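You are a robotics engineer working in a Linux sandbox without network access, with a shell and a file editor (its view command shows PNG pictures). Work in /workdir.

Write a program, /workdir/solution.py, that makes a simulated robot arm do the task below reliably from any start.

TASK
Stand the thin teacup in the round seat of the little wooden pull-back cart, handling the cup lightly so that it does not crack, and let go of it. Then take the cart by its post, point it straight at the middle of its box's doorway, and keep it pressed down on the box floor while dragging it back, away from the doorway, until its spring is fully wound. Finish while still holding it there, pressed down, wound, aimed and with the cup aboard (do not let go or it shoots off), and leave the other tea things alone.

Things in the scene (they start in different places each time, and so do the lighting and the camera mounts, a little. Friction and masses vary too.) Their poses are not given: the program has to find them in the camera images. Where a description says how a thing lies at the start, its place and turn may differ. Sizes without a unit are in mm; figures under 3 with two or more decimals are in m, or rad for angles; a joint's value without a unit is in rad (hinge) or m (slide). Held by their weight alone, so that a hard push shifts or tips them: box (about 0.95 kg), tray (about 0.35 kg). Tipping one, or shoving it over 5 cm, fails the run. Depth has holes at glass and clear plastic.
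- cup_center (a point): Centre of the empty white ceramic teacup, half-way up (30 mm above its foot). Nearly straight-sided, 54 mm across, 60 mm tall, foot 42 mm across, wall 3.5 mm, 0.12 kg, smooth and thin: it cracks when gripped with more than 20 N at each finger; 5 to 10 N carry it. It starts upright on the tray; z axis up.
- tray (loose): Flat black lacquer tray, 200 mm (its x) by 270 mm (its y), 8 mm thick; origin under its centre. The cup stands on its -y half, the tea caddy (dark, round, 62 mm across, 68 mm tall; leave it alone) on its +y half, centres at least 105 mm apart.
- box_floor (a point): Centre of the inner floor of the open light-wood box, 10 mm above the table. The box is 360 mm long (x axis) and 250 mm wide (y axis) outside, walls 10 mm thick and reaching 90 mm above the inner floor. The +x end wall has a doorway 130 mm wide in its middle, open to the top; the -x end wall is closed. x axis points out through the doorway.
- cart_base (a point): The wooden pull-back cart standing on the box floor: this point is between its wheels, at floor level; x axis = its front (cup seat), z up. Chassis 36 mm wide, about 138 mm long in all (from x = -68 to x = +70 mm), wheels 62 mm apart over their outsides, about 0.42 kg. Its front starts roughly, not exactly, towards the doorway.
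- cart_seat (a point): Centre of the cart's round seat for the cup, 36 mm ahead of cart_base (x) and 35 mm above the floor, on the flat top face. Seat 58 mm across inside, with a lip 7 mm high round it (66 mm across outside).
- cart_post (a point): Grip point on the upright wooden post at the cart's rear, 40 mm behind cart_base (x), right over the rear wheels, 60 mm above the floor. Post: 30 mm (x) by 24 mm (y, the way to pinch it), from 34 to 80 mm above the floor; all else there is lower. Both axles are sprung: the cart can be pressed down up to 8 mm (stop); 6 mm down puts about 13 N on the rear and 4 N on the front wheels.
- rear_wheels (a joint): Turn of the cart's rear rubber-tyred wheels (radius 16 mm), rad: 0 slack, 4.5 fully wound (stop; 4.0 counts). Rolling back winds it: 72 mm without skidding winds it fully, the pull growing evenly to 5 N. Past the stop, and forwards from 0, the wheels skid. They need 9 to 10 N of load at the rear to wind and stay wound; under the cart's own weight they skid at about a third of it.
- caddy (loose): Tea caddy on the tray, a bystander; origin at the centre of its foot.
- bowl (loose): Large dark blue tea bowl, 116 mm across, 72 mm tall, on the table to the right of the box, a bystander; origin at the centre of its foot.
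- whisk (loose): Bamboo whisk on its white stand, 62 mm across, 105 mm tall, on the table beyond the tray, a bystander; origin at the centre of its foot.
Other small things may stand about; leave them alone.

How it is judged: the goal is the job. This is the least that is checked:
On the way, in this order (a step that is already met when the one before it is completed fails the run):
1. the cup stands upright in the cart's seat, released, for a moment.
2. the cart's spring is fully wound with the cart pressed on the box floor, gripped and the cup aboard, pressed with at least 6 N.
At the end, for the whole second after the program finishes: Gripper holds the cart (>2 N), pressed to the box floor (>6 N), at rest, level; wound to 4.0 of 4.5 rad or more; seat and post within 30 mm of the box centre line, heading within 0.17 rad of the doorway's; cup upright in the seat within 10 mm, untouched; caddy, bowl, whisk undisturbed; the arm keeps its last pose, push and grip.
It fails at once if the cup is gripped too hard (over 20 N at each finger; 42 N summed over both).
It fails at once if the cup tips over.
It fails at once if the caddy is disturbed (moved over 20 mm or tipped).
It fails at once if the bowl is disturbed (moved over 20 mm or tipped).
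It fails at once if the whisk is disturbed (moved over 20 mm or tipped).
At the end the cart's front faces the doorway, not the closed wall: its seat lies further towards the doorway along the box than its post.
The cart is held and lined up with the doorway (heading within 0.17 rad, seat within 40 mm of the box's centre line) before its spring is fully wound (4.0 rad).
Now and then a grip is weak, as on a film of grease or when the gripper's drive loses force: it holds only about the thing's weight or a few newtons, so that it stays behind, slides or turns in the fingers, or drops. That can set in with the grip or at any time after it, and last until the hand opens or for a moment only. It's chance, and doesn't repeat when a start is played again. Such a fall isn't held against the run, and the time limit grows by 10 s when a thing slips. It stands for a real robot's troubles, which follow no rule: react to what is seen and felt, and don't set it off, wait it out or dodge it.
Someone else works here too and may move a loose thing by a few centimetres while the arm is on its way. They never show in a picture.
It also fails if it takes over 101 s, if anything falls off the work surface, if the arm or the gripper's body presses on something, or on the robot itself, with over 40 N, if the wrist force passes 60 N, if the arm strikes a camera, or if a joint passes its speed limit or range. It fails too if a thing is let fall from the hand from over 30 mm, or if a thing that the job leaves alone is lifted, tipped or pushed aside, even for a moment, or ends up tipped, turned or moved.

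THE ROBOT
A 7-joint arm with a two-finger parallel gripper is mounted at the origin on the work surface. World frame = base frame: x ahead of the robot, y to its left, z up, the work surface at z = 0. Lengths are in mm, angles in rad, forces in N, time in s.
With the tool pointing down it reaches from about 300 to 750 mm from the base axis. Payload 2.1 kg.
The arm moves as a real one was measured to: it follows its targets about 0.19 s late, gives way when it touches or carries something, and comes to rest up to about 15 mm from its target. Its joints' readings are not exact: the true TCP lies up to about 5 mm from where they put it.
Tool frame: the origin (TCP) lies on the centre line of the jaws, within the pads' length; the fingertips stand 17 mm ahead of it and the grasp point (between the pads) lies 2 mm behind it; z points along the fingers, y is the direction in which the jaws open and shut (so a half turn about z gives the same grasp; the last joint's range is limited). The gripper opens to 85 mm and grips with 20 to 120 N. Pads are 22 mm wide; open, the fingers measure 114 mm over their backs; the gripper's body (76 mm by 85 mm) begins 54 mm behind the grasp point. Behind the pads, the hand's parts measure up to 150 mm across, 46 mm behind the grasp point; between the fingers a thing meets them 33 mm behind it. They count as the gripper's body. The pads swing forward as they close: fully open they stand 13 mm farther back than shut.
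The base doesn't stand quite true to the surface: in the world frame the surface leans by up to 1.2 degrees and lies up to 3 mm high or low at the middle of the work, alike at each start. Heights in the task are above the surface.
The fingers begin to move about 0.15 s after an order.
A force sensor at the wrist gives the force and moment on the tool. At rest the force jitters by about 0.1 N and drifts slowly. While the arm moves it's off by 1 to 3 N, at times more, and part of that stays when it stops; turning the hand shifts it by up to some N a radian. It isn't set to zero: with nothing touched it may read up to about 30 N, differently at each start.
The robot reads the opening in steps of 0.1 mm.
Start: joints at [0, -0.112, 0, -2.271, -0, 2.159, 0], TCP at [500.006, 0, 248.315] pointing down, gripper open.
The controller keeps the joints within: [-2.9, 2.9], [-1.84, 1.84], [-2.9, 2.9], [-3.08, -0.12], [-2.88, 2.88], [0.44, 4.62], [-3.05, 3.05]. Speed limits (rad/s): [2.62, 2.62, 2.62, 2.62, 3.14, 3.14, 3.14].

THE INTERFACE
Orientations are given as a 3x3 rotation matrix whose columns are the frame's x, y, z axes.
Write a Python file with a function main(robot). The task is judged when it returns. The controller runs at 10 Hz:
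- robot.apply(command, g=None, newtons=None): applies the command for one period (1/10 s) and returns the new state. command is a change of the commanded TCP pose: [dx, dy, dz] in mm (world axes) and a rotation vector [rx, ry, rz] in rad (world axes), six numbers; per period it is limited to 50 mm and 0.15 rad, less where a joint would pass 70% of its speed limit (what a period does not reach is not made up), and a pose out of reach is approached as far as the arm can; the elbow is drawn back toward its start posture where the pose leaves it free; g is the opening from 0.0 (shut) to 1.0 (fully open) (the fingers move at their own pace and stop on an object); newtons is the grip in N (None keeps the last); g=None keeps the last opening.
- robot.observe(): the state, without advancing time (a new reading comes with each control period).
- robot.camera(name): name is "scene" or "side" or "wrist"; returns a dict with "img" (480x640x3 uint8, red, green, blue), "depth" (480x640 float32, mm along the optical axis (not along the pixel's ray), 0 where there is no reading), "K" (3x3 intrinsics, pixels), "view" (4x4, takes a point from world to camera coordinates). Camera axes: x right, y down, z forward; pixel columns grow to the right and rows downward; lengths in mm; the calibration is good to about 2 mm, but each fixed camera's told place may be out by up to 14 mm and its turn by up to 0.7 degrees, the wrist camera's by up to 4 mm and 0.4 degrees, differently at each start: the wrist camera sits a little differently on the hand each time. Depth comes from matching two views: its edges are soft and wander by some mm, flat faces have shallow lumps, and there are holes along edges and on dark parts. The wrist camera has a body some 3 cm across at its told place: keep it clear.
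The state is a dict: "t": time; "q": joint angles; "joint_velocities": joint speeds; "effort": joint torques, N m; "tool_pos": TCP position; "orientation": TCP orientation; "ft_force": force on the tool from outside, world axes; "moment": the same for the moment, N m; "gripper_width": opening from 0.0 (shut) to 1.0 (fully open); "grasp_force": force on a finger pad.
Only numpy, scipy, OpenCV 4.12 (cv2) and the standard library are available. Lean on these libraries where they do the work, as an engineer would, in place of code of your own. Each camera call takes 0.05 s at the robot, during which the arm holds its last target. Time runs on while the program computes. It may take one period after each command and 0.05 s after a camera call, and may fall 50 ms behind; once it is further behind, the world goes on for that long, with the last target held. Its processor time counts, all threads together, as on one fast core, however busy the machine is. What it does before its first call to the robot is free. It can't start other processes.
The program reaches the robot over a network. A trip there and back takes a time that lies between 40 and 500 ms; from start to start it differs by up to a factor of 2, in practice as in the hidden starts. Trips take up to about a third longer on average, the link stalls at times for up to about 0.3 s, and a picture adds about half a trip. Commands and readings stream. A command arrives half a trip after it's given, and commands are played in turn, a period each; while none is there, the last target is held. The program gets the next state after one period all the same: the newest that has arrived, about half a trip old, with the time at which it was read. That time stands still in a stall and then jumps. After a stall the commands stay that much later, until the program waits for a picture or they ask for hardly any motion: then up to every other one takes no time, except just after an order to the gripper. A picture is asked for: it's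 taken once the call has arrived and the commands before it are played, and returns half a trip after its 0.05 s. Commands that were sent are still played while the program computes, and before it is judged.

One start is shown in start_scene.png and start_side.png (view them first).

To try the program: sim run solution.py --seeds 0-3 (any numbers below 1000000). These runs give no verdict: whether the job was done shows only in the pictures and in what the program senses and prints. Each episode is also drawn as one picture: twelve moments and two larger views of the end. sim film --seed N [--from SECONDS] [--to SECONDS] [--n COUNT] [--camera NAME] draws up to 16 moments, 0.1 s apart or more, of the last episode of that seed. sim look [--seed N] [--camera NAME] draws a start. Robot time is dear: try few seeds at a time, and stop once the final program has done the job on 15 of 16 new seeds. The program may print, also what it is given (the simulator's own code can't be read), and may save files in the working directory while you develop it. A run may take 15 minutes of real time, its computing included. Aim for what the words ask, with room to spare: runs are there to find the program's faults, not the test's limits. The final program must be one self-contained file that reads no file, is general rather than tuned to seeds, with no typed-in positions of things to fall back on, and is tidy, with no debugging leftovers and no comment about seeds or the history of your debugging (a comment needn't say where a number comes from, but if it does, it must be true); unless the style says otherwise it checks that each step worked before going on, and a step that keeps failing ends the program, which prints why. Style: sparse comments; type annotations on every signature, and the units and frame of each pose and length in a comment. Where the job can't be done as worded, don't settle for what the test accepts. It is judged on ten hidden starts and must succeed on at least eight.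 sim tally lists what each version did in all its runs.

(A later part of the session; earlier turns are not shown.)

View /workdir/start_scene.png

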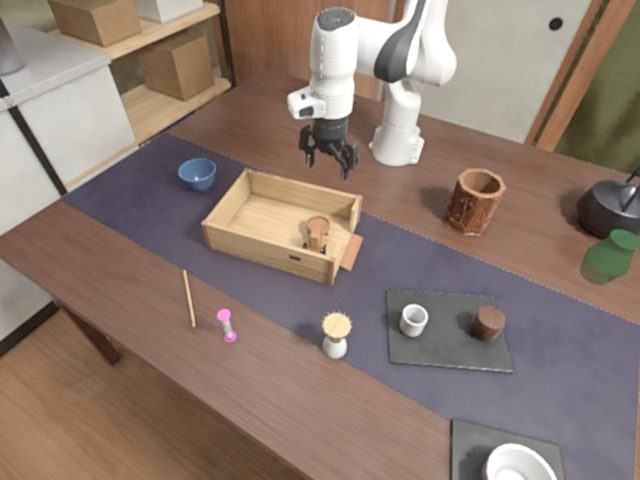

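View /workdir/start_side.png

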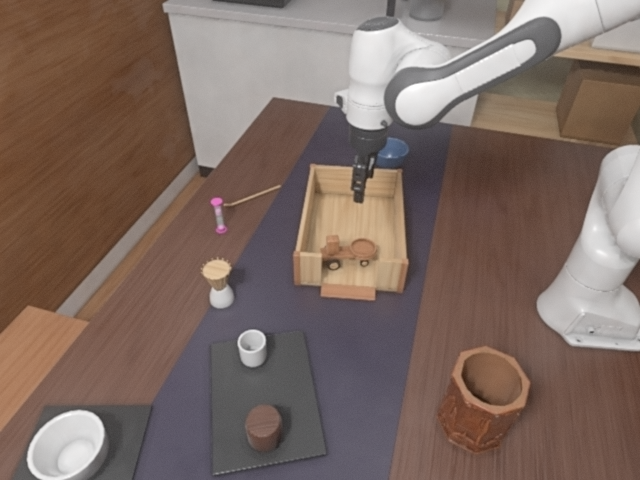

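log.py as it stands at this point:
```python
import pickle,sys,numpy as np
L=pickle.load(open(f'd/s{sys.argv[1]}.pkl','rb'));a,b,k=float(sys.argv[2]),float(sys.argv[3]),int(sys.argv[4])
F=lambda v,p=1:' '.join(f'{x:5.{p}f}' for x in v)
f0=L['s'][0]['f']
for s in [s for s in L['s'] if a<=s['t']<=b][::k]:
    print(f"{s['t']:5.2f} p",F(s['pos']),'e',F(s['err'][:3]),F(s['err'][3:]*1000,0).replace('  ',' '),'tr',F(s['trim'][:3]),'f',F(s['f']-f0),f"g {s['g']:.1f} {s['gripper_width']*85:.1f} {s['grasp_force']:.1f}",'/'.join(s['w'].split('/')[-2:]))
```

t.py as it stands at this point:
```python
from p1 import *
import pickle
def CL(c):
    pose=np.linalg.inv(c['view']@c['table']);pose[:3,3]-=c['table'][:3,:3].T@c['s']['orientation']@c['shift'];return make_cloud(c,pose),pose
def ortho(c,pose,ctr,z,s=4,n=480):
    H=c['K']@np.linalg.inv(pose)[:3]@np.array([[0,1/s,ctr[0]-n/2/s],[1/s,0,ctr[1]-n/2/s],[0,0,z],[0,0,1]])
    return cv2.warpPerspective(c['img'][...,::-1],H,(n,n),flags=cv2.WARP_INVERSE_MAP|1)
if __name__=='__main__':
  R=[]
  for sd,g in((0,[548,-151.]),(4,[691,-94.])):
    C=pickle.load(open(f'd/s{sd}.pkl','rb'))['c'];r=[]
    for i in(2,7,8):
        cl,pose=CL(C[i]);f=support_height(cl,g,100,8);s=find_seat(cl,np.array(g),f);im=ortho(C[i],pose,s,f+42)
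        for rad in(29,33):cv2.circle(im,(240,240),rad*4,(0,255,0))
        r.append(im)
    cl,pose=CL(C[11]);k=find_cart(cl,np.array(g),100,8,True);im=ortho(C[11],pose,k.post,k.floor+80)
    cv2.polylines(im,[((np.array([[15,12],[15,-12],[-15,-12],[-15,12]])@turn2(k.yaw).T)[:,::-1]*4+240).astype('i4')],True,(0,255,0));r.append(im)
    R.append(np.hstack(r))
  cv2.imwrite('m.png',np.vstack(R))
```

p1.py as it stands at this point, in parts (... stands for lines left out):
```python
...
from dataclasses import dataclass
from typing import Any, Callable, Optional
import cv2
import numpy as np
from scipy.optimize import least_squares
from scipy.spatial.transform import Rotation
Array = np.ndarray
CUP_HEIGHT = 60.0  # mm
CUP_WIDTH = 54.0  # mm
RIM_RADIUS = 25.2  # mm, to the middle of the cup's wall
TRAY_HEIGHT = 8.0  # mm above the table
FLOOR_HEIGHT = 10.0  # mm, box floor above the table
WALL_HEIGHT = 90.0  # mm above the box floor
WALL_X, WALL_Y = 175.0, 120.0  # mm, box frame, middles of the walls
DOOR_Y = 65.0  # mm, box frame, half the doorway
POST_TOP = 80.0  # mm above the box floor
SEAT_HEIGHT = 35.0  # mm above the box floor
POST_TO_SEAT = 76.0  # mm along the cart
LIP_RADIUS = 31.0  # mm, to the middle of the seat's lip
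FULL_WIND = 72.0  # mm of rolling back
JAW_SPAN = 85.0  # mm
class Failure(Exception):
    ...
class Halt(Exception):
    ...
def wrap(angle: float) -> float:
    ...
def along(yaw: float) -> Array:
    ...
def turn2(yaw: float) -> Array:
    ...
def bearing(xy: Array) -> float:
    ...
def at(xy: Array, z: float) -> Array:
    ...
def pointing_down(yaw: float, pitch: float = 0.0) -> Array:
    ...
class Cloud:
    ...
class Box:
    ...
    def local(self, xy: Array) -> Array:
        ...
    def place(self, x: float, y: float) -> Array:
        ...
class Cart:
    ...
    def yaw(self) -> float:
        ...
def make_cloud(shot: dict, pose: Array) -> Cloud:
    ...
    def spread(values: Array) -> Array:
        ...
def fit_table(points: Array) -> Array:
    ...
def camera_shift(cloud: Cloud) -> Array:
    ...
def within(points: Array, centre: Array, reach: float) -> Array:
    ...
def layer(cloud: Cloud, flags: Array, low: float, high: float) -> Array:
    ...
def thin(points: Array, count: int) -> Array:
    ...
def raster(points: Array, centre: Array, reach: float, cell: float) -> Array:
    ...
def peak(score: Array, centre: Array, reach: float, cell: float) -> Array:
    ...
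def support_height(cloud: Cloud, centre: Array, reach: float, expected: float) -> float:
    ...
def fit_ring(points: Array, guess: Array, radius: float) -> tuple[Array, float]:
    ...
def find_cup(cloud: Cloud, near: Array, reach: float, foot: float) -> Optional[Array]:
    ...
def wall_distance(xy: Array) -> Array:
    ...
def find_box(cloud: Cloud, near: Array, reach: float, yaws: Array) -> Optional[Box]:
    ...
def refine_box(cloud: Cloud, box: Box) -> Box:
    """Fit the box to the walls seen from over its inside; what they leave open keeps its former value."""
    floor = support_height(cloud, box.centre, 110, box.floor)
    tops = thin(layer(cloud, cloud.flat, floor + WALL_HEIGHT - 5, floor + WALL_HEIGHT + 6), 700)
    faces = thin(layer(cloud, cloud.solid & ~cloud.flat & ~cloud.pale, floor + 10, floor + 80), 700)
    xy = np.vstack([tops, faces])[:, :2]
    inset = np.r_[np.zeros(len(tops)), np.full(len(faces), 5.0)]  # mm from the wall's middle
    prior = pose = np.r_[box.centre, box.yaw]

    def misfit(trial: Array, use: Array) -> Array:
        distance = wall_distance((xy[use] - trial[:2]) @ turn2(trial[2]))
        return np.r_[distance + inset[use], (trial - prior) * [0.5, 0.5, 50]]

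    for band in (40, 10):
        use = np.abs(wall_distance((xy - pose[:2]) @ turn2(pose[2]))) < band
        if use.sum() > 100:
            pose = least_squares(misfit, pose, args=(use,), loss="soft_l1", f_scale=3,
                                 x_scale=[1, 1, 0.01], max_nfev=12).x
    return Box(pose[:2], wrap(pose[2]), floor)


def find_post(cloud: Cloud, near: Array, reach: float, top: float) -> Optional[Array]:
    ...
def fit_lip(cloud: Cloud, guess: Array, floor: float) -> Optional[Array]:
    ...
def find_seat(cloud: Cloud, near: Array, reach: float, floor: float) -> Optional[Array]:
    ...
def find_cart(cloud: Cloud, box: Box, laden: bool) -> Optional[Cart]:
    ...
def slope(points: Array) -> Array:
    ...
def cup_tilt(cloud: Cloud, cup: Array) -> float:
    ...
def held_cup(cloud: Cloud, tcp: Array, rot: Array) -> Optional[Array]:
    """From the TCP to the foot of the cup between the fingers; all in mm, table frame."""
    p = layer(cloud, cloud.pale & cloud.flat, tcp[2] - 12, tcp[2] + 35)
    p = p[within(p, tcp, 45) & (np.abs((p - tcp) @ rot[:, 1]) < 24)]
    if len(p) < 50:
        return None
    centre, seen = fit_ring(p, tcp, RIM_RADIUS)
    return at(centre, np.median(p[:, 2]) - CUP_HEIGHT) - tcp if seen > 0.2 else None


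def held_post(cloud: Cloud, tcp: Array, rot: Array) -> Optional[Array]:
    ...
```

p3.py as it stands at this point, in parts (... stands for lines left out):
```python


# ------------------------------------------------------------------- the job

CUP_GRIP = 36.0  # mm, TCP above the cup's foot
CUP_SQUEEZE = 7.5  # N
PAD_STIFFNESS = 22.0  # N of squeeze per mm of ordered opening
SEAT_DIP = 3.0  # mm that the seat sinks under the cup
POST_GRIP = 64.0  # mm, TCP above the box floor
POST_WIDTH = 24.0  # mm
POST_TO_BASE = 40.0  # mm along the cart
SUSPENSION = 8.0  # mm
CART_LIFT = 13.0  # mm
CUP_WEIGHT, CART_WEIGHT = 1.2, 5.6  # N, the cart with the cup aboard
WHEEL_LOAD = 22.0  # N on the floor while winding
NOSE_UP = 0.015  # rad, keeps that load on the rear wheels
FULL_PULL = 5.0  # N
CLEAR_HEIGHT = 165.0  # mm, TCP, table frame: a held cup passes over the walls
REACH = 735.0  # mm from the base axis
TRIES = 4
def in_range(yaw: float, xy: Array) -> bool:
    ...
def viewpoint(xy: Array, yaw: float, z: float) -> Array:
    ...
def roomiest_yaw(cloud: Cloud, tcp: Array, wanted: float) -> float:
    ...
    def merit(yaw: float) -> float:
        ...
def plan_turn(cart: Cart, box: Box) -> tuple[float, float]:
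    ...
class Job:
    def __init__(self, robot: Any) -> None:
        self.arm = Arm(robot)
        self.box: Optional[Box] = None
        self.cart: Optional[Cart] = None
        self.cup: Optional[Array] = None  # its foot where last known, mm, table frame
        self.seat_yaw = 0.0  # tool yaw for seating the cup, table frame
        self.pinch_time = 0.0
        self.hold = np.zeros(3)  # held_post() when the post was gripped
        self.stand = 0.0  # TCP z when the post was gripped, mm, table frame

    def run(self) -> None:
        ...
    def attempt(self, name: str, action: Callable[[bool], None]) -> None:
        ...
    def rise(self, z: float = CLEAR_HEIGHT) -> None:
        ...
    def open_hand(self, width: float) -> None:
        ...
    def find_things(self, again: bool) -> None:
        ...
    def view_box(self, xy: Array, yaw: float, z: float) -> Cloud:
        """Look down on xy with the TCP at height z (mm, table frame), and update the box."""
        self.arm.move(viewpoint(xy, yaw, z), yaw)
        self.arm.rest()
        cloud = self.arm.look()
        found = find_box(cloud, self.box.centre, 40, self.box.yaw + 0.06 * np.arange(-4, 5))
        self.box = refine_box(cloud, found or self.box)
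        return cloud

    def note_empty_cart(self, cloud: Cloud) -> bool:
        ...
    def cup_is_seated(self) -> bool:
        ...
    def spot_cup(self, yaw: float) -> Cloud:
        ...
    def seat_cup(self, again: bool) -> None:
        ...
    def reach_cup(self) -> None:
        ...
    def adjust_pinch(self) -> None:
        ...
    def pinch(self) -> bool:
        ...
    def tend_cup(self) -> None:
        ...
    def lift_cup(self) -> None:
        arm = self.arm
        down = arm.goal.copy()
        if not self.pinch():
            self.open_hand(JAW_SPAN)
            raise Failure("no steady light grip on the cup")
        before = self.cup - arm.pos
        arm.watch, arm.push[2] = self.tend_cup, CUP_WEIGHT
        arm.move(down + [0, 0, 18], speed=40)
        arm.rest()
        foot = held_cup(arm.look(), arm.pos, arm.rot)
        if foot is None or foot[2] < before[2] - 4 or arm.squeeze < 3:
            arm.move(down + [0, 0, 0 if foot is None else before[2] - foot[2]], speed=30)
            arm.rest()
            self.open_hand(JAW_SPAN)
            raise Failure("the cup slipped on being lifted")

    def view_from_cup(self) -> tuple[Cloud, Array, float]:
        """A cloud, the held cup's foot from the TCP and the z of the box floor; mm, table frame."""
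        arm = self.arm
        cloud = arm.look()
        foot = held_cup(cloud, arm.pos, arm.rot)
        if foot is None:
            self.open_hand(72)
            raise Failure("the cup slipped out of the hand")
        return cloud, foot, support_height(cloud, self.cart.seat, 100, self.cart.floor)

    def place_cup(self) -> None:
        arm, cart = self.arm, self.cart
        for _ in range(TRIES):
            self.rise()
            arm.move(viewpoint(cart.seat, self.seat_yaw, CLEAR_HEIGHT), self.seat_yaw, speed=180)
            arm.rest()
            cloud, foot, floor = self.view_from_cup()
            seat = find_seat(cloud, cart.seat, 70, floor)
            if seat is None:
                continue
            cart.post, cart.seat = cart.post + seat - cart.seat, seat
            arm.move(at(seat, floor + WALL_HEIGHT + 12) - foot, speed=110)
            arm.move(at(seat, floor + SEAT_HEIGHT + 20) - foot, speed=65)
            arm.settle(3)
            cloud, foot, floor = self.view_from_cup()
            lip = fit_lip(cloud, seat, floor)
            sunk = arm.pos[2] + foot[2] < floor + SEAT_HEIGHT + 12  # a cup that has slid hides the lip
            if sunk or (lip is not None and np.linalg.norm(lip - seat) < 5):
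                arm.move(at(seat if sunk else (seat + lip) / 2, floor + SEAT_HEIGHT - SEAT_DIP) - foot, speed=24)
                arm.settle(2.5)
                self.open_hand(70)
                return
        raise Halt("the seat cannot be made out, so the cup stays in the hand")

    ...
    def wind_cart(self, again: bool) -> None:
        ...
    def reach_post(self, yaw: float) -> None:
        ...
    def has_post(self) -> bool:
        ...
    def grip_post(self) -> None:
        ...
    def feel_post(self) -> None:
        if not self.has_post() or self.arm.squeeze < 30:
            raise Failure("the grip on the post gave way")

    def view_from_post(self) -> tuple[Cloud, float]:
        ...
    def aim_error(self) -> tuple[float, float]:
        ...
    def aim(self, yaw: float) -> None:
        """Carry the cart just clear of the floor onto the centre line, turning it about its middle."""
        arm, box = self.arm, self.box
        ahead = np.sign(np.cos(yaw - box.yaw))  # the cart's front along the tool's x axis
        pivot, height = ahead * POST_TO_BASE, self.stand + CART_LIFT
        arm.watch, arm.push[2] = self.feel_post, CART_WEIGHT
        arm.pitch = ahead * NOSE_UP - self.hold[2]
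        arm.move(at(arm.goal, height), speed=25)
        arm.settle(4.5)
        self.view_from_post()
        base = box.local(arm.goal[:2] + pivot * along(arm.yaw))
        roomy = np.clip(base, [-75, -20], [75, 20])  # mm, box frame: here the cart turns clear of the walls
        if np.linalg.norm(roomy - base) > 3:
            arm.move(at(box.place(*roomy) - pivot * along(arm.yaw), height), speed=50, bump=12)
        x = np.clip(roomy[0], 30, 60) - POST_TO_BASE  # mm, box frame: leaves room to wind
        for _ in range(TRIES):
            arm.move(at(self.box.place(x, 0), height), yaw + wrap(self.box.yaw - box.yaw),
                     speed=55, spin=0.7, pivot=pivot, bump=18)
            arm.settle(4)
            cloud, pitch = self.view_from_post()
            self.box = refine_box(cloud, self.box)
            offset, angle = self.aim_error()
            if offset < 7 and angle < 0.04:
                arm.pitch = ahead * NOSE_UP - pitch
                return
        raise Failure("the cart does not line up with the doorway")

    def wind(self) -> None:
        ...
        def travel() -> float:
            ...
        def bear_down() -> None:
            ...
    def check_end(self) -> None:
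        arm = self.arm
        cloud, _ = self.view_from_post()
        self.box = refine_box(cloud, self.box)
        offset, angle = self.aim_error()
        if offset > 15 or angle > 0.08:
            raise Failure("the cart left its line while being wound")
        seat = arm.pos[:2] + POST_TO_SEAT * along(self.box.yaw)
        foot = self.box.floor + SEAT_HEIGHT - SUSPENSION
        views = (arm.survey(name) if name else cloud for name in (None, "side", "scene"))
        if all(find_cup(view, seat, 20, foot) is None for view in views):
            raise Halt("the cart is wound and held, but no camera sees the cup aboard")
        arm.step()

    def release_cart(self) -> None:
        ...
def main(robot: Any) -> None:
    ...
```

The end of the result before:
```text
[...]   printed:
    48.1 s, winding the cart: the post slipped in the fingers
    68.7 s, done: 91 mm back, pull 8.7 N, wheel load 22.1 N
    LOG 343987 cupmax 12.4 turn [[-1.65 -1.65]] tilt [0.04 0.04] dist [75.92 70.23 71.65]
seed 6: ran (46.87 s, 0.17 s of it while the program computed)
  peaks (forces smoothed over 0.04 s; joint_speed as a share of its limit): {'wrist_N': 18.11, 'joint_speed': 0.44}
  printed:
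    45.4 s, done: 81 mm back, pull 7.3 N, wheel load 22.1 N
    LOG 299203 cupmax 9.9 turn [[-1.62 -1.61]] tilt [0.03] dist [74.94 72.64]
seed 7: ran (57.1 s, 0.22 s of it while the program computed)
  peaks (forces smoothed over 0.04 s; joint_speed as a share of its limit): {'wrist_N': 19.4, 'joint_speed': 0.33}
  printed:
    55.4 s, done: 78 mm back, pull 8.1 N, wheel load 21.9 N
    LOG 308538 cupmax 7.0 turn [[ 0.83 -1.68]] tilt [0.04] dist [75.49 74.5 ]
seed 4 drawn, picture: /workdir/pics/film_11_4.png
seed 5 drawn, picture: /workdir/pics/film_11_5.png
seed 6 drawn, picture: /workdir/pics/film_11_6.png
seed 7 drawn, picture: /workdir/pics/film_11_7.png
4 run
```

```bash
cd /workdir; cat > v.py <<'E'
import pickle,sys,numpy as np,p1
class U(pickle.Unpickler):
    def find_class(s,m,n):return getattr(p1,n) if n in('Box','Cart') else super().find_class(m,n)
pickle.load=lambda f:U(f).load()
np.set_printoptions(precision=2,suppress=True,linewidth=190)
if __name__=='__main__':
  for sd in sys.argv[2:]:
    L=pickle.load(open(f'd/s{sd}.pkl','rb'));print('seed',sd)
    if 'v' in sys.argv[1]:
        for v in L['v']:
            if v[1]!='plan_turn':print(*v)
    if 'w' in sys.argv[1]:
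        S=L['s'];k=max(i for i,s in enumerate(S) if '/aim' in s['w']);S=S[k+1:];f0=np.mean([s['f'] for s in S[:3]],0);b=(S[-1]['pos']-S[0]['pos'])[:2];b/=np.linalg.norm(b)
        R=np.array([[(s['pos']-S[0]['pos'])[:2]@b,-(s['f']-f0)[:2]@b,(s['f']-f0)[2],s['pos'][2]-S[-1]['goal'][2]-7] for s in S[15:]]);print(R[:len(R)//3*3].reshape(-1,3,4).mean(1).round(1).T)
E
ls -la d | head -20; python3 v.py w 4 6 7; python3 v.py vw 5
```

```text
total 236652
drwxr-xr-x 2 agent agent     4096 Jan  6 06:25 .
drwxr-xr-x 4 agent agent     4096 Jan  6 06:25 ..
-rw-r--r-- 1 agent agent 10757070 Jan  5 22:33 p560903.pkl
-rw-r--r-- 1 agent agent 10757070 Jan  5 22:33 p567421.pkl
-rw-r--r-- 1 agent agent 39263605 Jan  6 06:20 s0.pkl
-rw-r--r-- 1 agent agent 19621036 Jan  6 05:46 s2.pkl
-rw-r--r-- 1 agent agent  4755467 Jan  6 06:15 s3.pkl
-rw-r--r-- 1 agent agent 32680395 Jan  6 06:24 s4.pkl
-rw-r--r-- 1 agent agent 43582178 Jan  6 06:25 s5.pkl
-rw-r--r-- 1 agent agent 32642843 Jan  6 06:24 s6.pkl
-rw-r--r-- 1 agent agent 32715678 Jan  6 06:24 s7.pkl
-rw-r--r-- 1 agent agent 15523529 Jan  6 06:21 s8.pkl
seed 4
[[ 0.9  0.9  0.8  0.8  0.8  1.   3.7  9.6 17.4 28.4 39.4 50.4 63.2 72.2 77.1 80.8 82.1 82.1]
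 [ 0.5  0.2  0.5  0.6  0.5  0.9  1.3  1.7  2.5  4.   4.6  4.8  6.1  7.   7.9  7.9  7.8  7.8]
 [ 6.6 13.3 18.4 18.9 18.9 19.1 19.5 19.9 20.5 21.  21.2 21.8 22.  21.9 22.1 21.9 22.  22.1]
 [-1.7 -4.5 -7.2 -7.3 -7.3 -7.4 -7.5 -7.8 -8.2 -8.4 -8.6 -8.6 -8.6 -8.7 -8.7 -8.7 -8.7 -8.7]]
seed 6
[[-0.5 -0.5 -0.5 -0.5 -0.5 -0.5  0.1  5.2 14.7 25.3 37.3 49.4 60.5 68.4 75.3 78.6 80.1 80.3]
 [-0.2  0.   0.3  0.4  0.4  0.3  0.9  1.7  2.2  3.3  3.9  5.   5.7  6.1  7.2  7.3  7.2  7.2]
 [ 6.5 14.  18.7 18.8 18.7 18.9 19.9 20.3 20.7 20.9 21.3 21.8 22.  21.7 22.2 22.  22.  22. ]
 [-1.5 -4.6 -7.  -7.1 -7.1 -7.2 -7.6 -7.8 -8.1 -8.3 -8.5 -8.6 -8.6 -8.6 -8.7 -8.7 -8.7 -8.7]]
seed 7
[[-1.2 -1.1 -1.1 -1.1 -1.  -0.9  1.3  7.5 15.5 25.  37.7 49.4 60.4 68.9 72.5 74.7 77.1]
 [-0.  -0.4 -0.2 -0.  -0.2  0.2  1.1  1.6  2.2  2.7  4.   5.1  5.9  6.5  8.6  8.5  8. ]
 [ 5.8 11.9 18.9 19.6 19.6 19.6 19.5 20.3 20.5 20.9 21.  21.2 21.8 22.3 22.7 22.3 22.2]
 [-1.1 -3.3 -6.7 -7.2 -7.2 -7.2 -7.3 -7.6 -7.8 -8.  -8.1 -8.3 -8.3 -8.3 -8.3 -8.3 -8.3]]
seed 5
0.0 find_cup [427.01 389.42   0.07]
3.4 refine_box Box(centre=array([ 514.03, -121.73]), yaw=np.float64(1.486221816043373), floor=8.839200019836426)
3.4 fit_lip [ 516.94 -193.83]
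3.4 find_cart Cart(post=array([ 543.5 , -121.66]), seat=array([ 517.31, -192.92]), floor=8.839200019836426)
8.0 find_cup [428.14 394.63   8.06]
10.7 find_cup [426.23 396.49   8.43]
13.8 find_cup [425.15 397.24   8.69]
20.1 held_cup [  1.1   -0.33 -37.3 ]
26.1 held_cup [ -0.03   0.98 -37.26]
26.1 fit_lip [ 517.31 -192.92]
29.1 held_cup [ -0.07   0.96 -37.38]
29.1 fit_lip [ 516.7 -192.5]
33.9 refine_box Box(centre=array([ 512.42, -148.34]), yaw=np.float64(1.4854992351766887), floor=8.962926864624023)
33.9 find_cup [ 517.24 -191.63   40.51]
33.9 find_cup [ 517.24 -191.63   40.51]
33.9 cup_tilt 0.03619698281969991
33.9 find_cart Cart(post=array([ 542.21, -125.99]), seat=array([ 517.24, -191.63]), floor=8.962926864624023)
38.7 held_post [-0.12 15.47  0.03]
40.3 held_post [ 0.48 14.93  0.04]
46.3 held_post [-1.72 11.89  0.23]
50.8 refine_box Box(centre=array([ 515.04, -120.79]), yaw=np.float64(1.4881550916871777), floor=8.756897926330566)
50.8 find_cup [512.91 -89.25  40.01]
50.8 find_cup [512.91 -89.25  40.01]
50.8 cup_tilt 0.0394884516775278
50.8 find_cart Cart(post=array([ 506.97, -160.65]), seat=array([512.91, -89.25]), floor=8.756897926330566)
56.6 held_post [ 0.03 15.35  0.06]
58.4 held_post [ 0.48 14.23  0.1 ]
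60.1 held_post [ 0.45 14.25  0.1 ]
60.1 refine_box Box(centre=array([ 515.42, -120.82]), yaw=np.float64(1.4888959158201756), floor=8.69312858581543)
68.6 held_post [ 0.55 14.31  0.09]
68.6 refine_box Box(centre=array([ 515.93, -120.86]), yaw=np.float64(1.4932535889672227), floor=8.026245594024658)
68.6 find_cup [ 511.41 -153.41   38.38]
[[ 1.8  1.7  1.7  1.7  1.7  1.7  2.3  7.2 14.4 23.6 33.7 44.9 56.2 65.6 74.1 76.  77.  78.8 79.6 87.4 92.2 92.3]
 [-0.5 -0.5 -0.3 -0.3 -0.4 -0.3  0.6  1.6  1.5  2.9  3.5  4.3  4.9  5.7  6.7  9.1  9.1  9.   9.6  9.   8.8  8.5]
 [ 7.8 14.  19.5 20.4 20.4 20.4 20.2 20.8 20.5 21.3 21.2 21.7 21.7 22.1 22.3 22.3 21.9 21.5 21.5 21.7 22.1 22.1]
 [-0.  -3.2 -6.  -6.3 -6.3 -6.3 -6.3 -6.6 -6.7 -6.8 -6.9 -7.  -7.  -7.  -7.  -6.9 -7.  -6.9 -6.9 -7.  -7.  -7. ]]
```

```bash
cd /workdir; sed -i '1a import v' log.py shots.py; python3 log.py 5 37.5 48 3 | sed 's/ e .* f / f /'; python3 log.py 5 55 59 2 | sed 's/ e .* f / f /'; cat > t3.py <<'E'
import v
from t import *
R=[]
for sd in(4,5,6,7):
    L=pickle.load(open(f'd/s{sd}.pkl','rb'));C=L['c'];r=[]
    for i in(3,4,5,8):
        c=C[i];cl,pose=CL(c);tb=c['table'];p=(c['s']['tool_pos']-tb[:3,3])@tb[:3,:3];Rt=tb[:3,:3].T@c['s']['orientation']
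        s=find_cup(cl,p[:2],100,8) if i<8 else p+held_cup(cl,p,Rt)
        im=ortho(c,pose,s,s[2]+60,s=6)
        for rad in(23.5,27):cv2.circle(im,(240,240),int(rad*6),(0,255,0))
        q=layer(cl,cl.pale&(cl.flat|(i<8)),s[2]+51,s[2]+70);q=thin(q[within(q,s,38)],600)
        for u in (q-s)[:,1::-1]*6+240:cv2.circle(im,tuple(int(x) for x in u),0,(0,0,255))
        cv2.line(im,(240,240),tuple(int(x) for x in 240+60*Rt[1::-1,0]),(255,0,0));r.append(im);print(sd,i,s,c['shift'])
    R.append(np.hstack(r))
cv2.imwrite('m.png',np.vstack(R))
E
python3 t3.py
```

View /workdir/m.png

```text
37.55 p 541.3 -124.9  72.4 f   0.2  -1.0  -0.1 g 0.0 48.1 0.0 grip_post/wait
37.86 p 541.6 -124.8  72.5 f   0.3  -0.7   0.0 g 0.0 48.1 0.0 grip_post/wait
38.14 p 542.3 -124.9  72.7 f  -0.0  -0.7   0.3 g 0.0 22.8 87.7 grip_post/wait
38.99 p 542.3 -124.9  72.7 f  -0.1  -0.7   0.8 g 0.0 22.8 87.9 aim/move
39.29 p 542.8 -122.2  74.2 f   0.6  -0.6  -5.2 g 0.0 22.8 88.0 aim/move
39.60 p 540.9 -120.3  77.0 f   0.3  -0.0  -5.6 g 0.0 22.8 88.2 rest/wait
40.42 p 540.6 -122.2  84.6 f  -1.2  -0.6  -2.3 g 0.0 22.7 88.3 aim/move
40.73 p 540.6 -122.3  86.6 f  -0.5  -0.1  -3.4 g 0.0 22.7 88.3 aim/move
41.04 p 541.6 -122.7  87.5 f  -0.4  -0.6  -3.9 g 0.0 22.7 88.2 aim/move
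41.32 p 545.1 -124.8  89.5 f   0.2  -1.0  -3.5 g 0.0 22.7 88.2 aim/move
41.57 p 550.2 -127.4  89.6 f   1.0  -1.8  -4.1 g 0.0 22.7 88.2 aim/move
41.93 p 556.9 -131.7  89.6 f   0.6  -1.1  -2.8 g 0.0 22.7 88.3 aim/move
42.21 p 561.0 -136.6  89.7 f   0.4  -1.9  -3.7 g 0.0 22.7 88.3 aim/move
42.54 p 563.3 -145.4  89.7 f  -0.2  -0.5  -3.4 g 0.0 22.7 88.4 aim/move
42.83 p 561.2 -153.9  89.5 f  -0.8  -1.8  -3.9 g 0.0 22.7 88.4 aim/move
43.13 p 556.2 -161.7  88.4 f  -1.7  -1.6  -2.5 g 0.0 22.7 88.4 aim/move
43.42 p 546.7 -167.3  86.8 f  -1.7  -1.5  -2.8 g 0.0 22.7 88.5 aim/move
43.74 p 535.2 -168.3  86.7 f  -0.9  -1.4  -2.7 g 0.0 22.7 88.5 aim/move
44.03 p 524.7 -166.5  86.6 f  -2.1  -0.4  -1.6 g 0.0 22.7 88.5 aim/move
44.30 p 516.6 -164.1  86.6 f  -1.6  -1.1  -1.9 g 0.0 22.7 88.6 aim/move
44.62 p 510.0 -162.3  86.9 f  -1.0  -0.4  -1.7 g 0.0 22.7 88.5 rest/wait
44.93 p 507.8 -159.0  86.8 f  -1.9   0.0  -2.4 g 0.0 22.7 88.5 rest/wait
45.23 p 507.7 -157.0  86.5 f  -2.0  -0.0  -2.0 g 0.0 22.7 88.5 rest/wait
45.52 p 508.1 -156.7  86.4 f  -1.9  -0.4  -2.2 g 0.0 22.7 88.5 rest/wait
46.39 p 508.6 -155.7  86.3 f  -1.6  -0.4  -2.4 g 0.0 22.7 88.5 release_cart/move
46.69 p 508.5 -155.9  86.2 f  -1.2  -0.3  -2.0 g 0.0 22.7 88.5 release_cart/move
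47.00 p 507.6 -156.8  81.4 f  -0.1  -1.0  -0.2 g 0.0 22.7 88.0 rest/wait
47.29 p 507.6 -155.5  76.0 f  -1.4  -1.1   3.4 g 0.0 22.7 88.7 rest/wait
47.54 p 507.6 -155.6  75.9 f  -1.1  -0.8   3.9 g 48.0 22.7 88.7 open_hand/wait
47.89 p 508.0 -154.9  75.4 f   0.7   0.0  -0.0 g 48.0 34.6 0.0 open_hand/wait
55.07 p 504.9 -160.6  72.1 f   0.6  -0.3   0.3 g 48.0 47.9 0.0 rest/wait
55.27 p 506.2 -159.6  72.4 f   0.7  -0.7  -0.1 g 48.0 47.9 0.0 rest/wait
55.47 p 507.3 -159.0  72.7 f   0.4  -0.4   0.0 g 48.0 47.9 0.0 rest/wait
55.66 p 507.6 -159.0  72.8 f   0.4  -0.4   0.1 g 0.0 47.9 0.0 grip_post/wait
55.88 p 507.6 -159.0  72.8 f   0.4  -0.4   0.0 g 0.0 47.9 0.0 grip_post/wait
56.07 p 507.7 -158.9  72.8 f   0.5  -0.5   0.0 g 0.0 34.8 0.0 grip_post/wait
56.82 p 507.6 -159.0  72.7 f  -0.5  -0.5   1.0 g 0.0 23.4 33.8 aim/move
56.98 p 507.6 -159.0  72.7 f  -0.4  -0.5   1.1 g 0.0 23.4 33.8 aim/move
57.22 p 507.8 -157.4  72.8 f  -1.6  -0.2   0.2 g 0.0 23.4 33.8 aim/move
57.42 p 506.6 -162.2  76.4 f   0.4  -0.7  -3.6 g 0.0 22.8 88.2 rest/wait
57.58 p 506.3 -162.2  79.0 f   0.4  -0.7  -5.8 g 0.0 22.8 88.2 rest/wait
57.81 p 506.5 -160.5  81.7 f   0.6  -0.4  -5.6 g 0.0 22.8 88.2 rest/wait
58.61 p 506.6 -160.4  82.6 f   0.6  -0.5  -5.7 g 0.0 22.8 88.2 aim/move
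58.81 p 506.6 -160.4  82.5 f   0.6  -0.4  -5.8 g 0.0 22.8 88.2 aim/move
58.98 p 507.0 -159.0  82.6 f   0.8  -1.5  -5.6 g 0.0 22.8 88.2 aim/move
4 3 [457.46 426.43   9.31] [-0.65 -0.12  0.  ]
4 4 [457.72 428.24  10.3 ] [-0.65 -0.12  0.  ]
4 5 [456.91 429.25  10.76] [-0.65 -0.12  0.  ]
4 8 [690.09 -95.82  60.25] [-0.65 -0.12  0.  ]
5 3 [428.14 394.63   8.06] [-2.72 -0.92  0.  ]
5 4 [426.23 396.5    8.43] [-2.72 -0.92  0.  ]
5 5 [425.13 397.25   8.67] [-2.72 -0.92  0.  ]
5 8 [ 516.42 -191.1    63.43] [-2.72 -0.92  0.  ]
6 3 [559.63 209.67   7.26] [ 0.08 -1.2   0.  ]
6 4 [559.42 212.07   7.96] [ 0.08 -1.2   0.  ]
6 5 [559.13 212.81   8.18] [ 0.08 -1.2   0.  ]
6 8 [ 660.89 -139.2    59.85] [ 0.08 -1.2   0.  ]
7 3 [471.44 219.35   6.08] [-0.05  0.98  0.  ]
7 4 [469.73 219.62   6.52] [-0.05  0.98  0.  ]
7 5 [468.38 219.54   6.54] [-0.05  0.98  0.  ]
7 8 [ 593.12 -229.28   63.37] [-0.05  0.98  0.  ]
```

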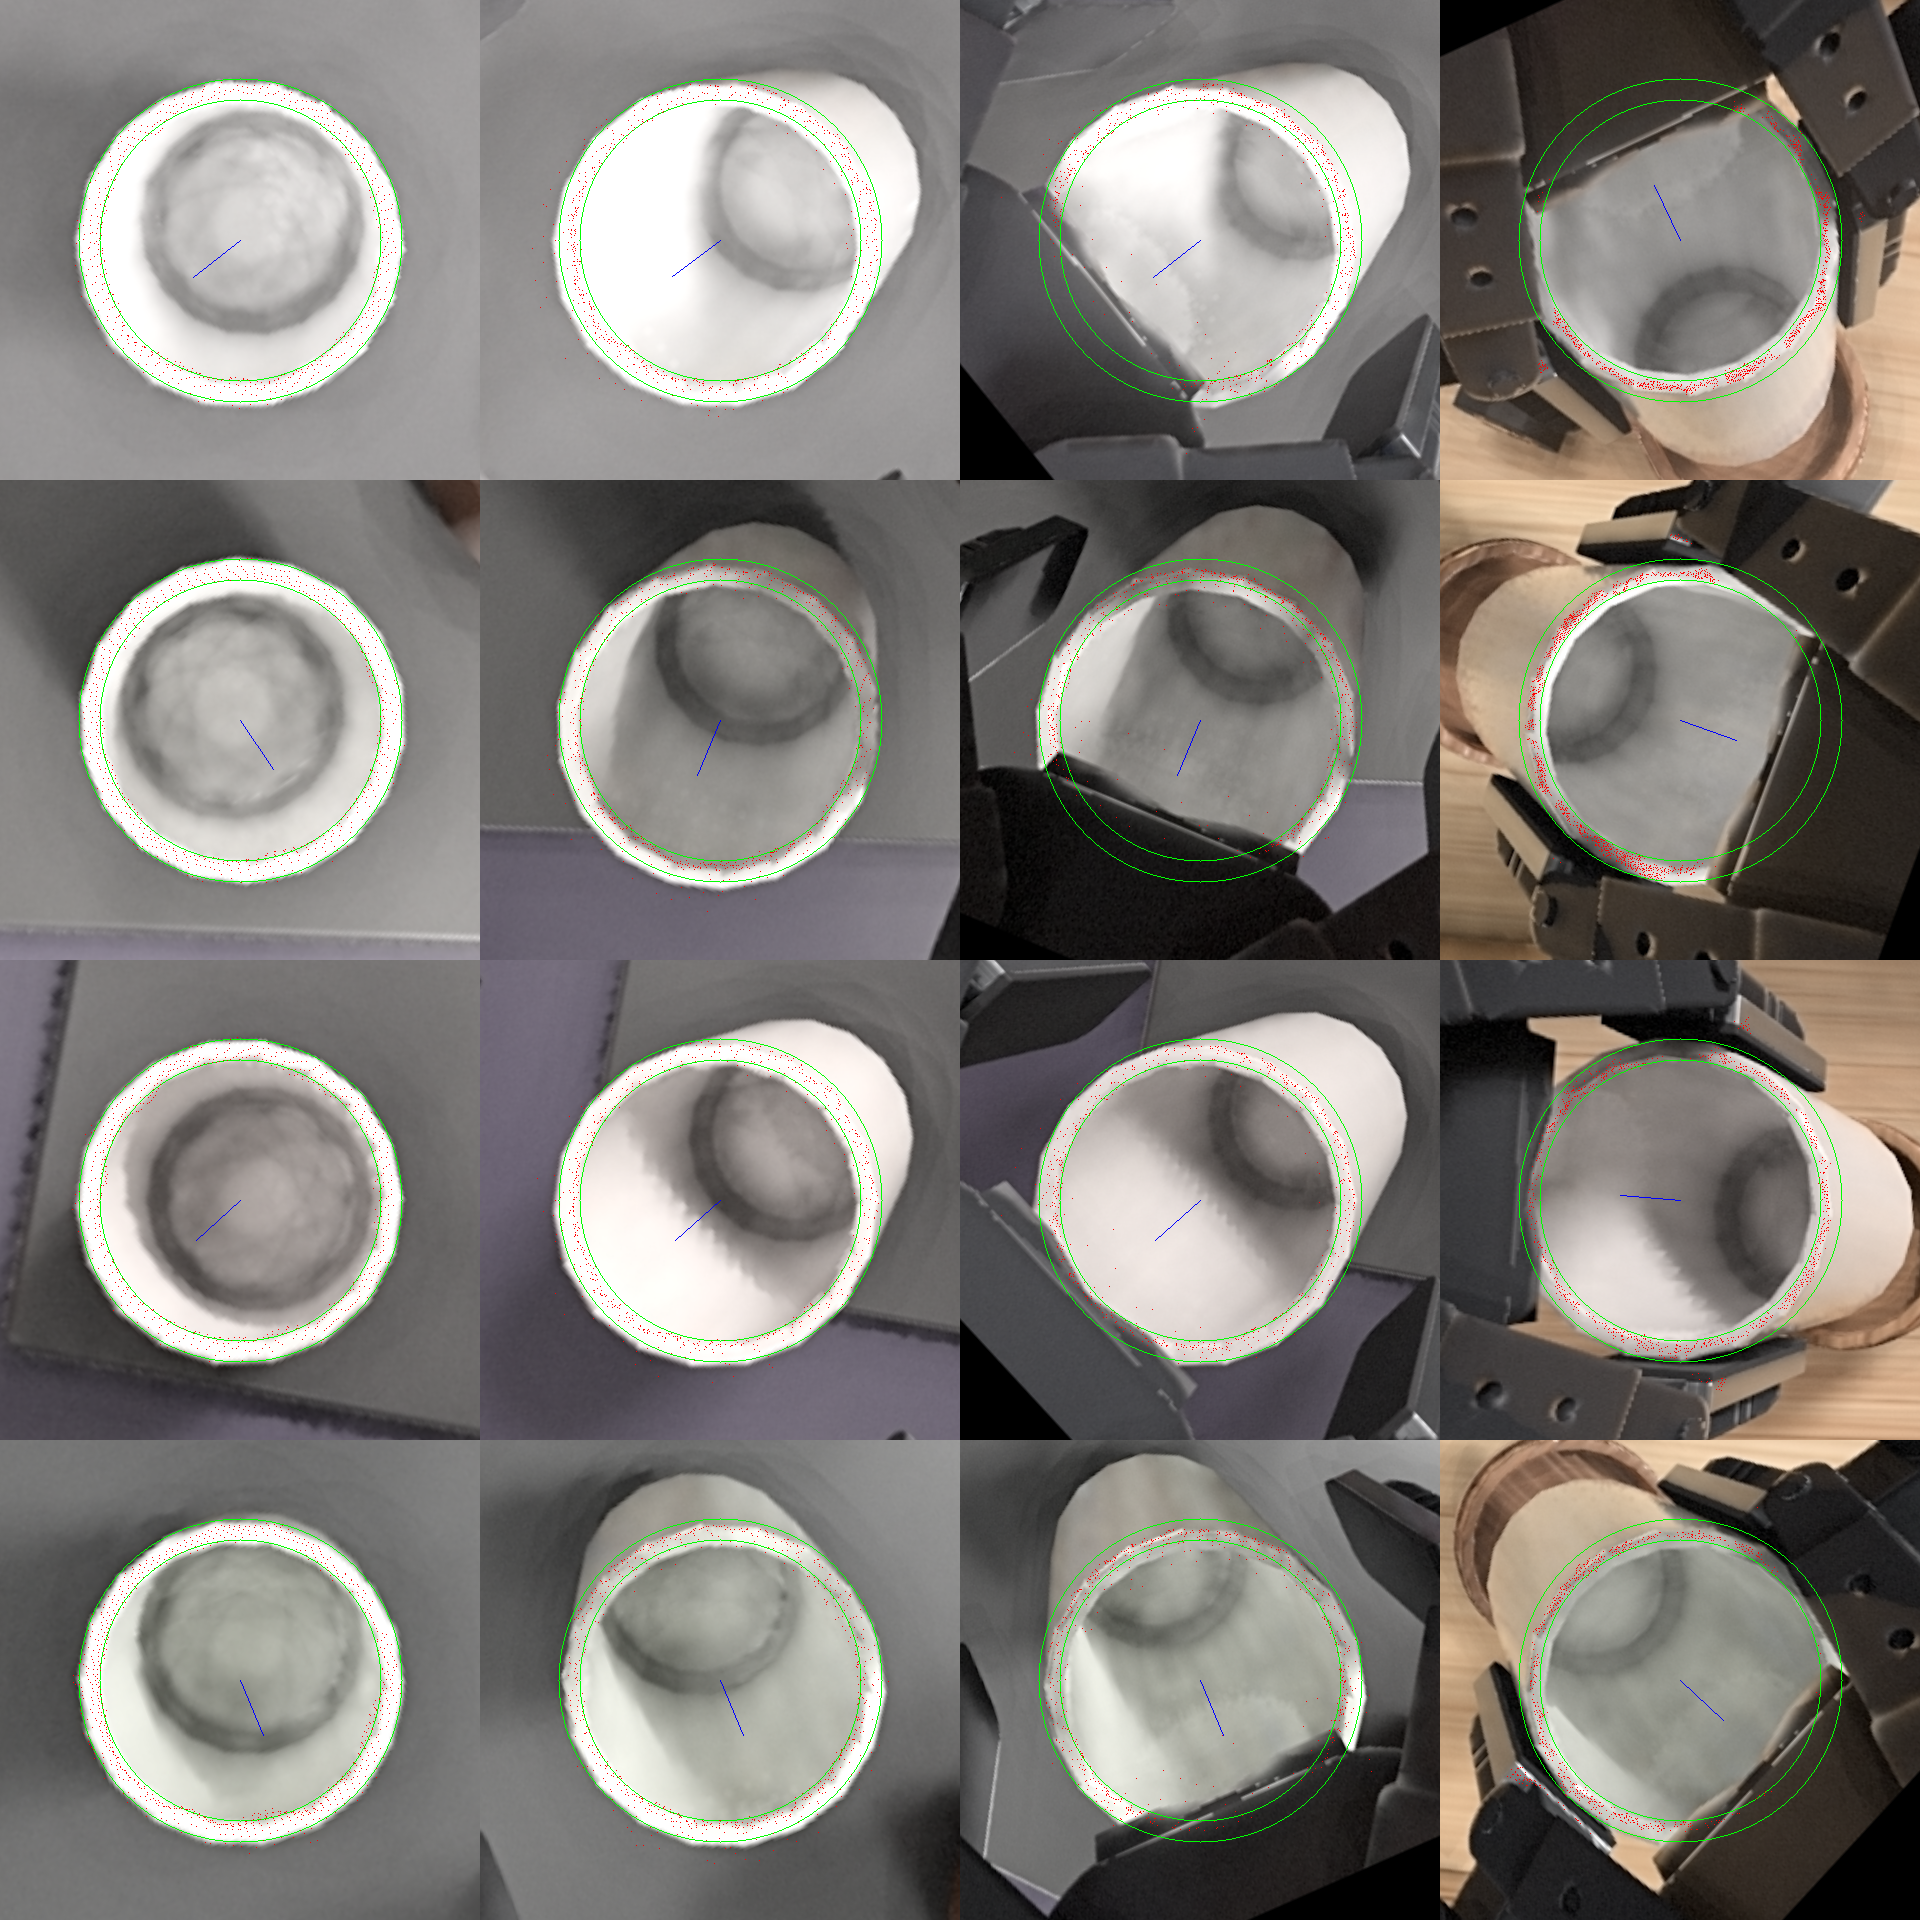

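```bash
cd /workdir; cat > ed.py <<'E'
def rep(f,a,b):
    s=open(f).read();assert s.count(a)==1,(s.count(a),a);open(f,'w').write(s.replace(a,b))
E
python3 - <<'E'
from ed import rep
rep('p1.py','''    p = layer(cloud, cloud.pale & cloud.flat, tcp[2] - 12, tcp[2] + 35)
    p = p[within(p, tcp, 45) & (np.abs((p - tcp) @ rot[:, 1]) < 24)]''','''    p = layer(cloud, cloud.flat, tcp[2] - 14, tcp[2] + 32)
    p = p[within(p, tcp, 40) & (np.abs((p - tcp) @ rot[:, 1]) < 20)]''')
rep('p1.py','''    return at(centre, np.median(p[:, 2]) - CUP_HEIGHT) - tcp if seen > 0.2 else None''','''    centre += 1.5 * rot[:2, 0]  # seen at a slant, the rim's soft edge leans towards the camera
    return at(centre, np.median(p[:, 2]) - CUP_HEIGHT) - tcp if seen > 0.15 else None''')
rep('p1.py','cloud.solid & ~cloud.flat & ~cloud.pale','cloud.solid & ~cloud.flat')
rep('p1.py','for band in (40, 10):','for band in (50, 20, 10):')
rep('p3.py','''        found = find_box(cloud, self.box.centre, 40, self.box.yaw + 0.06 * np.arange(-4, 5))
        self.box = refine_box(cloud, found or self.box)''','''        self.box = refine_box(cloud, self.box)''')
rep('p3.py','''        if foot is None:
            self.open_hand(72)
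            raise Failure("the cup slipped out of the hand")
        return cloud, foot,''','''        if foot is not None:
            self.foot = foot
        elif arm.squeeze < 0.3:
            self.open_hand(72)
            raise Failure("the cup slipped out of the hand")
        return cloud, self.foot,''')
rep('p3.py','''        self.seat_yaw = 0.0''','''        self.foot = np.zeros(3)  # from the TCP to the held cup's foot, mm, table frame
        self.seat_yaw = 0.0''')
rep('p3.py','before = self.cup - arm.pos','self.foot = self.cup - arm.pos')
rep('p3.py','foot[2] < before[2] - 4','foot[2] < self.foot[2] - 4')
rep('p3.py','''            arm.move(down + [0, 0, 0 if foot is None else before[2] - foot[2]], speed=30)''','''            arm.move(down + [0, 0, 0 if foot is None else self.foot[2] - foot[2]], speed=30)''')
rep('p3.py','''                arm.move(at(seat if sunk else (seat + lip) / 2, floor + SEAT_HEIGHT - SEAT_DIP) - foot, speed=24)''','''                seat = (seat if sunk else (seat + lip) / 2) + SEAT_NOD * along(cart.yaw)
                arm.move(at(seat, floor + SEAT_HEIGHT - SEAT_DIP) - foot, speed=24)''')
rep('p3.py','SEAT_DIP = 3.0  # mm that the seat sinks under the cup','SEAT_DIP, SEAT_NOD = 3.0, 1.5  # mm that the seat goes down and forward under the cup')
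rep('p3.py','CART_LIFT = 13.0','CART_LIFT = 11.0')
rep('p3.py','''        if not self.has_post() or self.arm.squeeze < 30:
''','''        if self.arm.squeeze > 30:
            self.firm_time = self.arm.time
        if not self.has_post() or self.arm.time > self.firm_time + 0.6:
''')
rep('p3.py','''        self.pinch_time = 0.0
''','''        self.pinch_time = 0.0  # when the pinch on the cup was last adjusted
        self.firm_time = 0.0  # when the grip on the post was last firm
''')
E
cat > t4.py <<'E'
import v,sys
from t import *
for sd in sys.argv[1:]:
    L=pickle.load(open(f'd/s{sd}.pkl','rb'));o=[];b=[x[2] for x in L['v'] if x[1]=='refine_box'][0]
    for c in L['c']:
        if c['name']!='wrist' or 'calib' in c['w']:continue
        cl,pose=CL(c);tb=c['table'];p=(c['s']['tool_pos']-tb[:3,3])@tb[:3,:3];Rt=tb[:3,:3].T@c['s']['orientation']
        if 'lift_cup' in c['w'] or 'place' in c['w']:print(sd,'held',held_cup(cl,p,Rt))
        elif (s:=find_cup(cl,p[:2],100,8 if 'reach_cup' in c['w'] else 45)) is not None:
            m=within(cl.points,s,28)&(abs(cl.points[:,2]-s[2]-55)<7);h=cv2.cvtColor(c['img'],cv2.COLOR_RGB2HSV)[c['depth']>0][m];o.append((int(np.percentile(h[:,1],80)),int(np.percentile(h[:,2],20))))
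        if 'view_box' in c['w'] or 'from_post' in c['w']:
            E=[]
            for d in((35,0,.05),(-35,0,0),(0,35,-.1),(0,-35,.1),(25,25,0)):
                r=refine_box(cl,Box(b.place(*d[:2]),b.yaw+d[2],b.floor));E+=[[*b.local(r.centre),100*(r.yaw-b.yaw)]]
            print(sd,c['w'][-25:],np.round(E).astype(int).tolist())
    print(o)
E
python3 t4.py 4 5 7
```

```text
4 find_things/view_box/look [[0, 0, 0], [0, 0, 0], [0, 0, 0], [0, 0, 0], [0, 0, 0]]
4 held [  0.13  -0.2  -36.77]
4 held [ -0.28  -0.2  -36.65]
4 held [ -0.18   0.4  -37.  ]
4 p_is_seated/view_box/look [[0, 1, 0], [0, 1, 0], [0, 1, 0], [0, 1, 0], [0, 1, 0]]
4 t/aim/view_from_post/look [[35, 1, 0], [-35, 1, 0], [5, 1, 0], [-5, 1, 0], [25, 1, 0]]
4 t/aim/view_from_post/look [[35, 0, 0], [-35, 0, 0], [5, 0, 0], [-5, 0, 0], [28, 0, 0]]
4 k_end/view_from_post/look [[80, 2, 2], [-35, 0, 1], [80, 1, 1], [80, 1, 1], [76, 1, 1]]
[(3, 250), (6, 243), (8, 207), (12, 193), (10, 179), (9, 177), (9, 175), (9, 170), (9, 170)]
5 find_things/view_box/look [[0, 0, 0], [0, 0, 0], [0, 0, 0], [0, 0, 0], [0, 0, 0]]
5 held [  2.39  -1.09 -37.4 ]
5 held [  0.6    2.28 -37.44]
5 held [  0.57   2.27 -37.55]
5 p_is_seated/view_box/look [[1, -1, 0], [1, -1, 0], [1, -1, 0], [1, -1, 0], [1, -1, 0]]
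5 t/aim/view_from_post/look [[23, -1, 1], [-35, -1, 1], [3, -1, 1], [-2, -1, 1], [23, -1, 1]]
5 t/aim/view_from_post/look [[35, -1, 0], [-35, -1, 0], [3, -1, 0], [-2, -1, 0], [27, -1, 0]]
5 p_is_seated/view_box/look [[1, -1, 0], [1, -1, 0], [1, -1, 0], [1, -1, 0], [1, -1, 0]]
5 t/aim/view_from_post/look [[35, -1, 0], [-35, -1, 0], [3, -1, 0], [-2, -1, 0], [27, -1, 0]]
5 t/aim/view_from_post/look [[35, -1, 0], [-35, -1, 0], [3, -1, 0], [-2, -1, 0], [27, -1, 0]]
5 k_end/view_from_post/look [[69, -1, 1], [-35, -2, 1], [69, -2, 0], [69, -2, 1], [69, -2, 1]]
[(7, 230), (16, 146), (25, 118), (12, 195), (12, 181), (13, 157), (13, 158), (12, 176), (11, 211), (12, 177), (12, 168), (12, 170), (12, 170), (12, 167)]
7 find_things/view_box/look [[0, 0, 0], [0, 0, 0], [0, 0, 0], [0, 0, 0], [0, 0, 0]]
7 held [  0.4    0.18 -34.76]
7 held [  0.27   0.21 -39.66]
7 held [  0.4    1.19 -34.16]
7 p_is_seated/view_box/look [[1, 1, 0], [1, 1, 0], [1, 1, 0], [1, 1, 0], [1, 1, 0]]
7 t/aim/view_from_post/look [[2, 0, 0], [1, 0, 0], [2, 0, 0], [2, 0, 0], [2, 0, 0]]
7 t/aim/view_from_post/look [[35, 1, 0], [-35, 1, 0], [3, 1, 0], [-3, 1, 0], [27, 1, 0]]
7 k_end/view_from_post/look [[84, 3, 1], [-5, 2, 1], [85, 3, 1], [85, 1, -1], [-2, 2, 1]]
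[(11, 213), (15, 181), (19, 159), (14, 184), (13, 185), (13, 183), (14, 174), (16, 158), (16, 155)]
```

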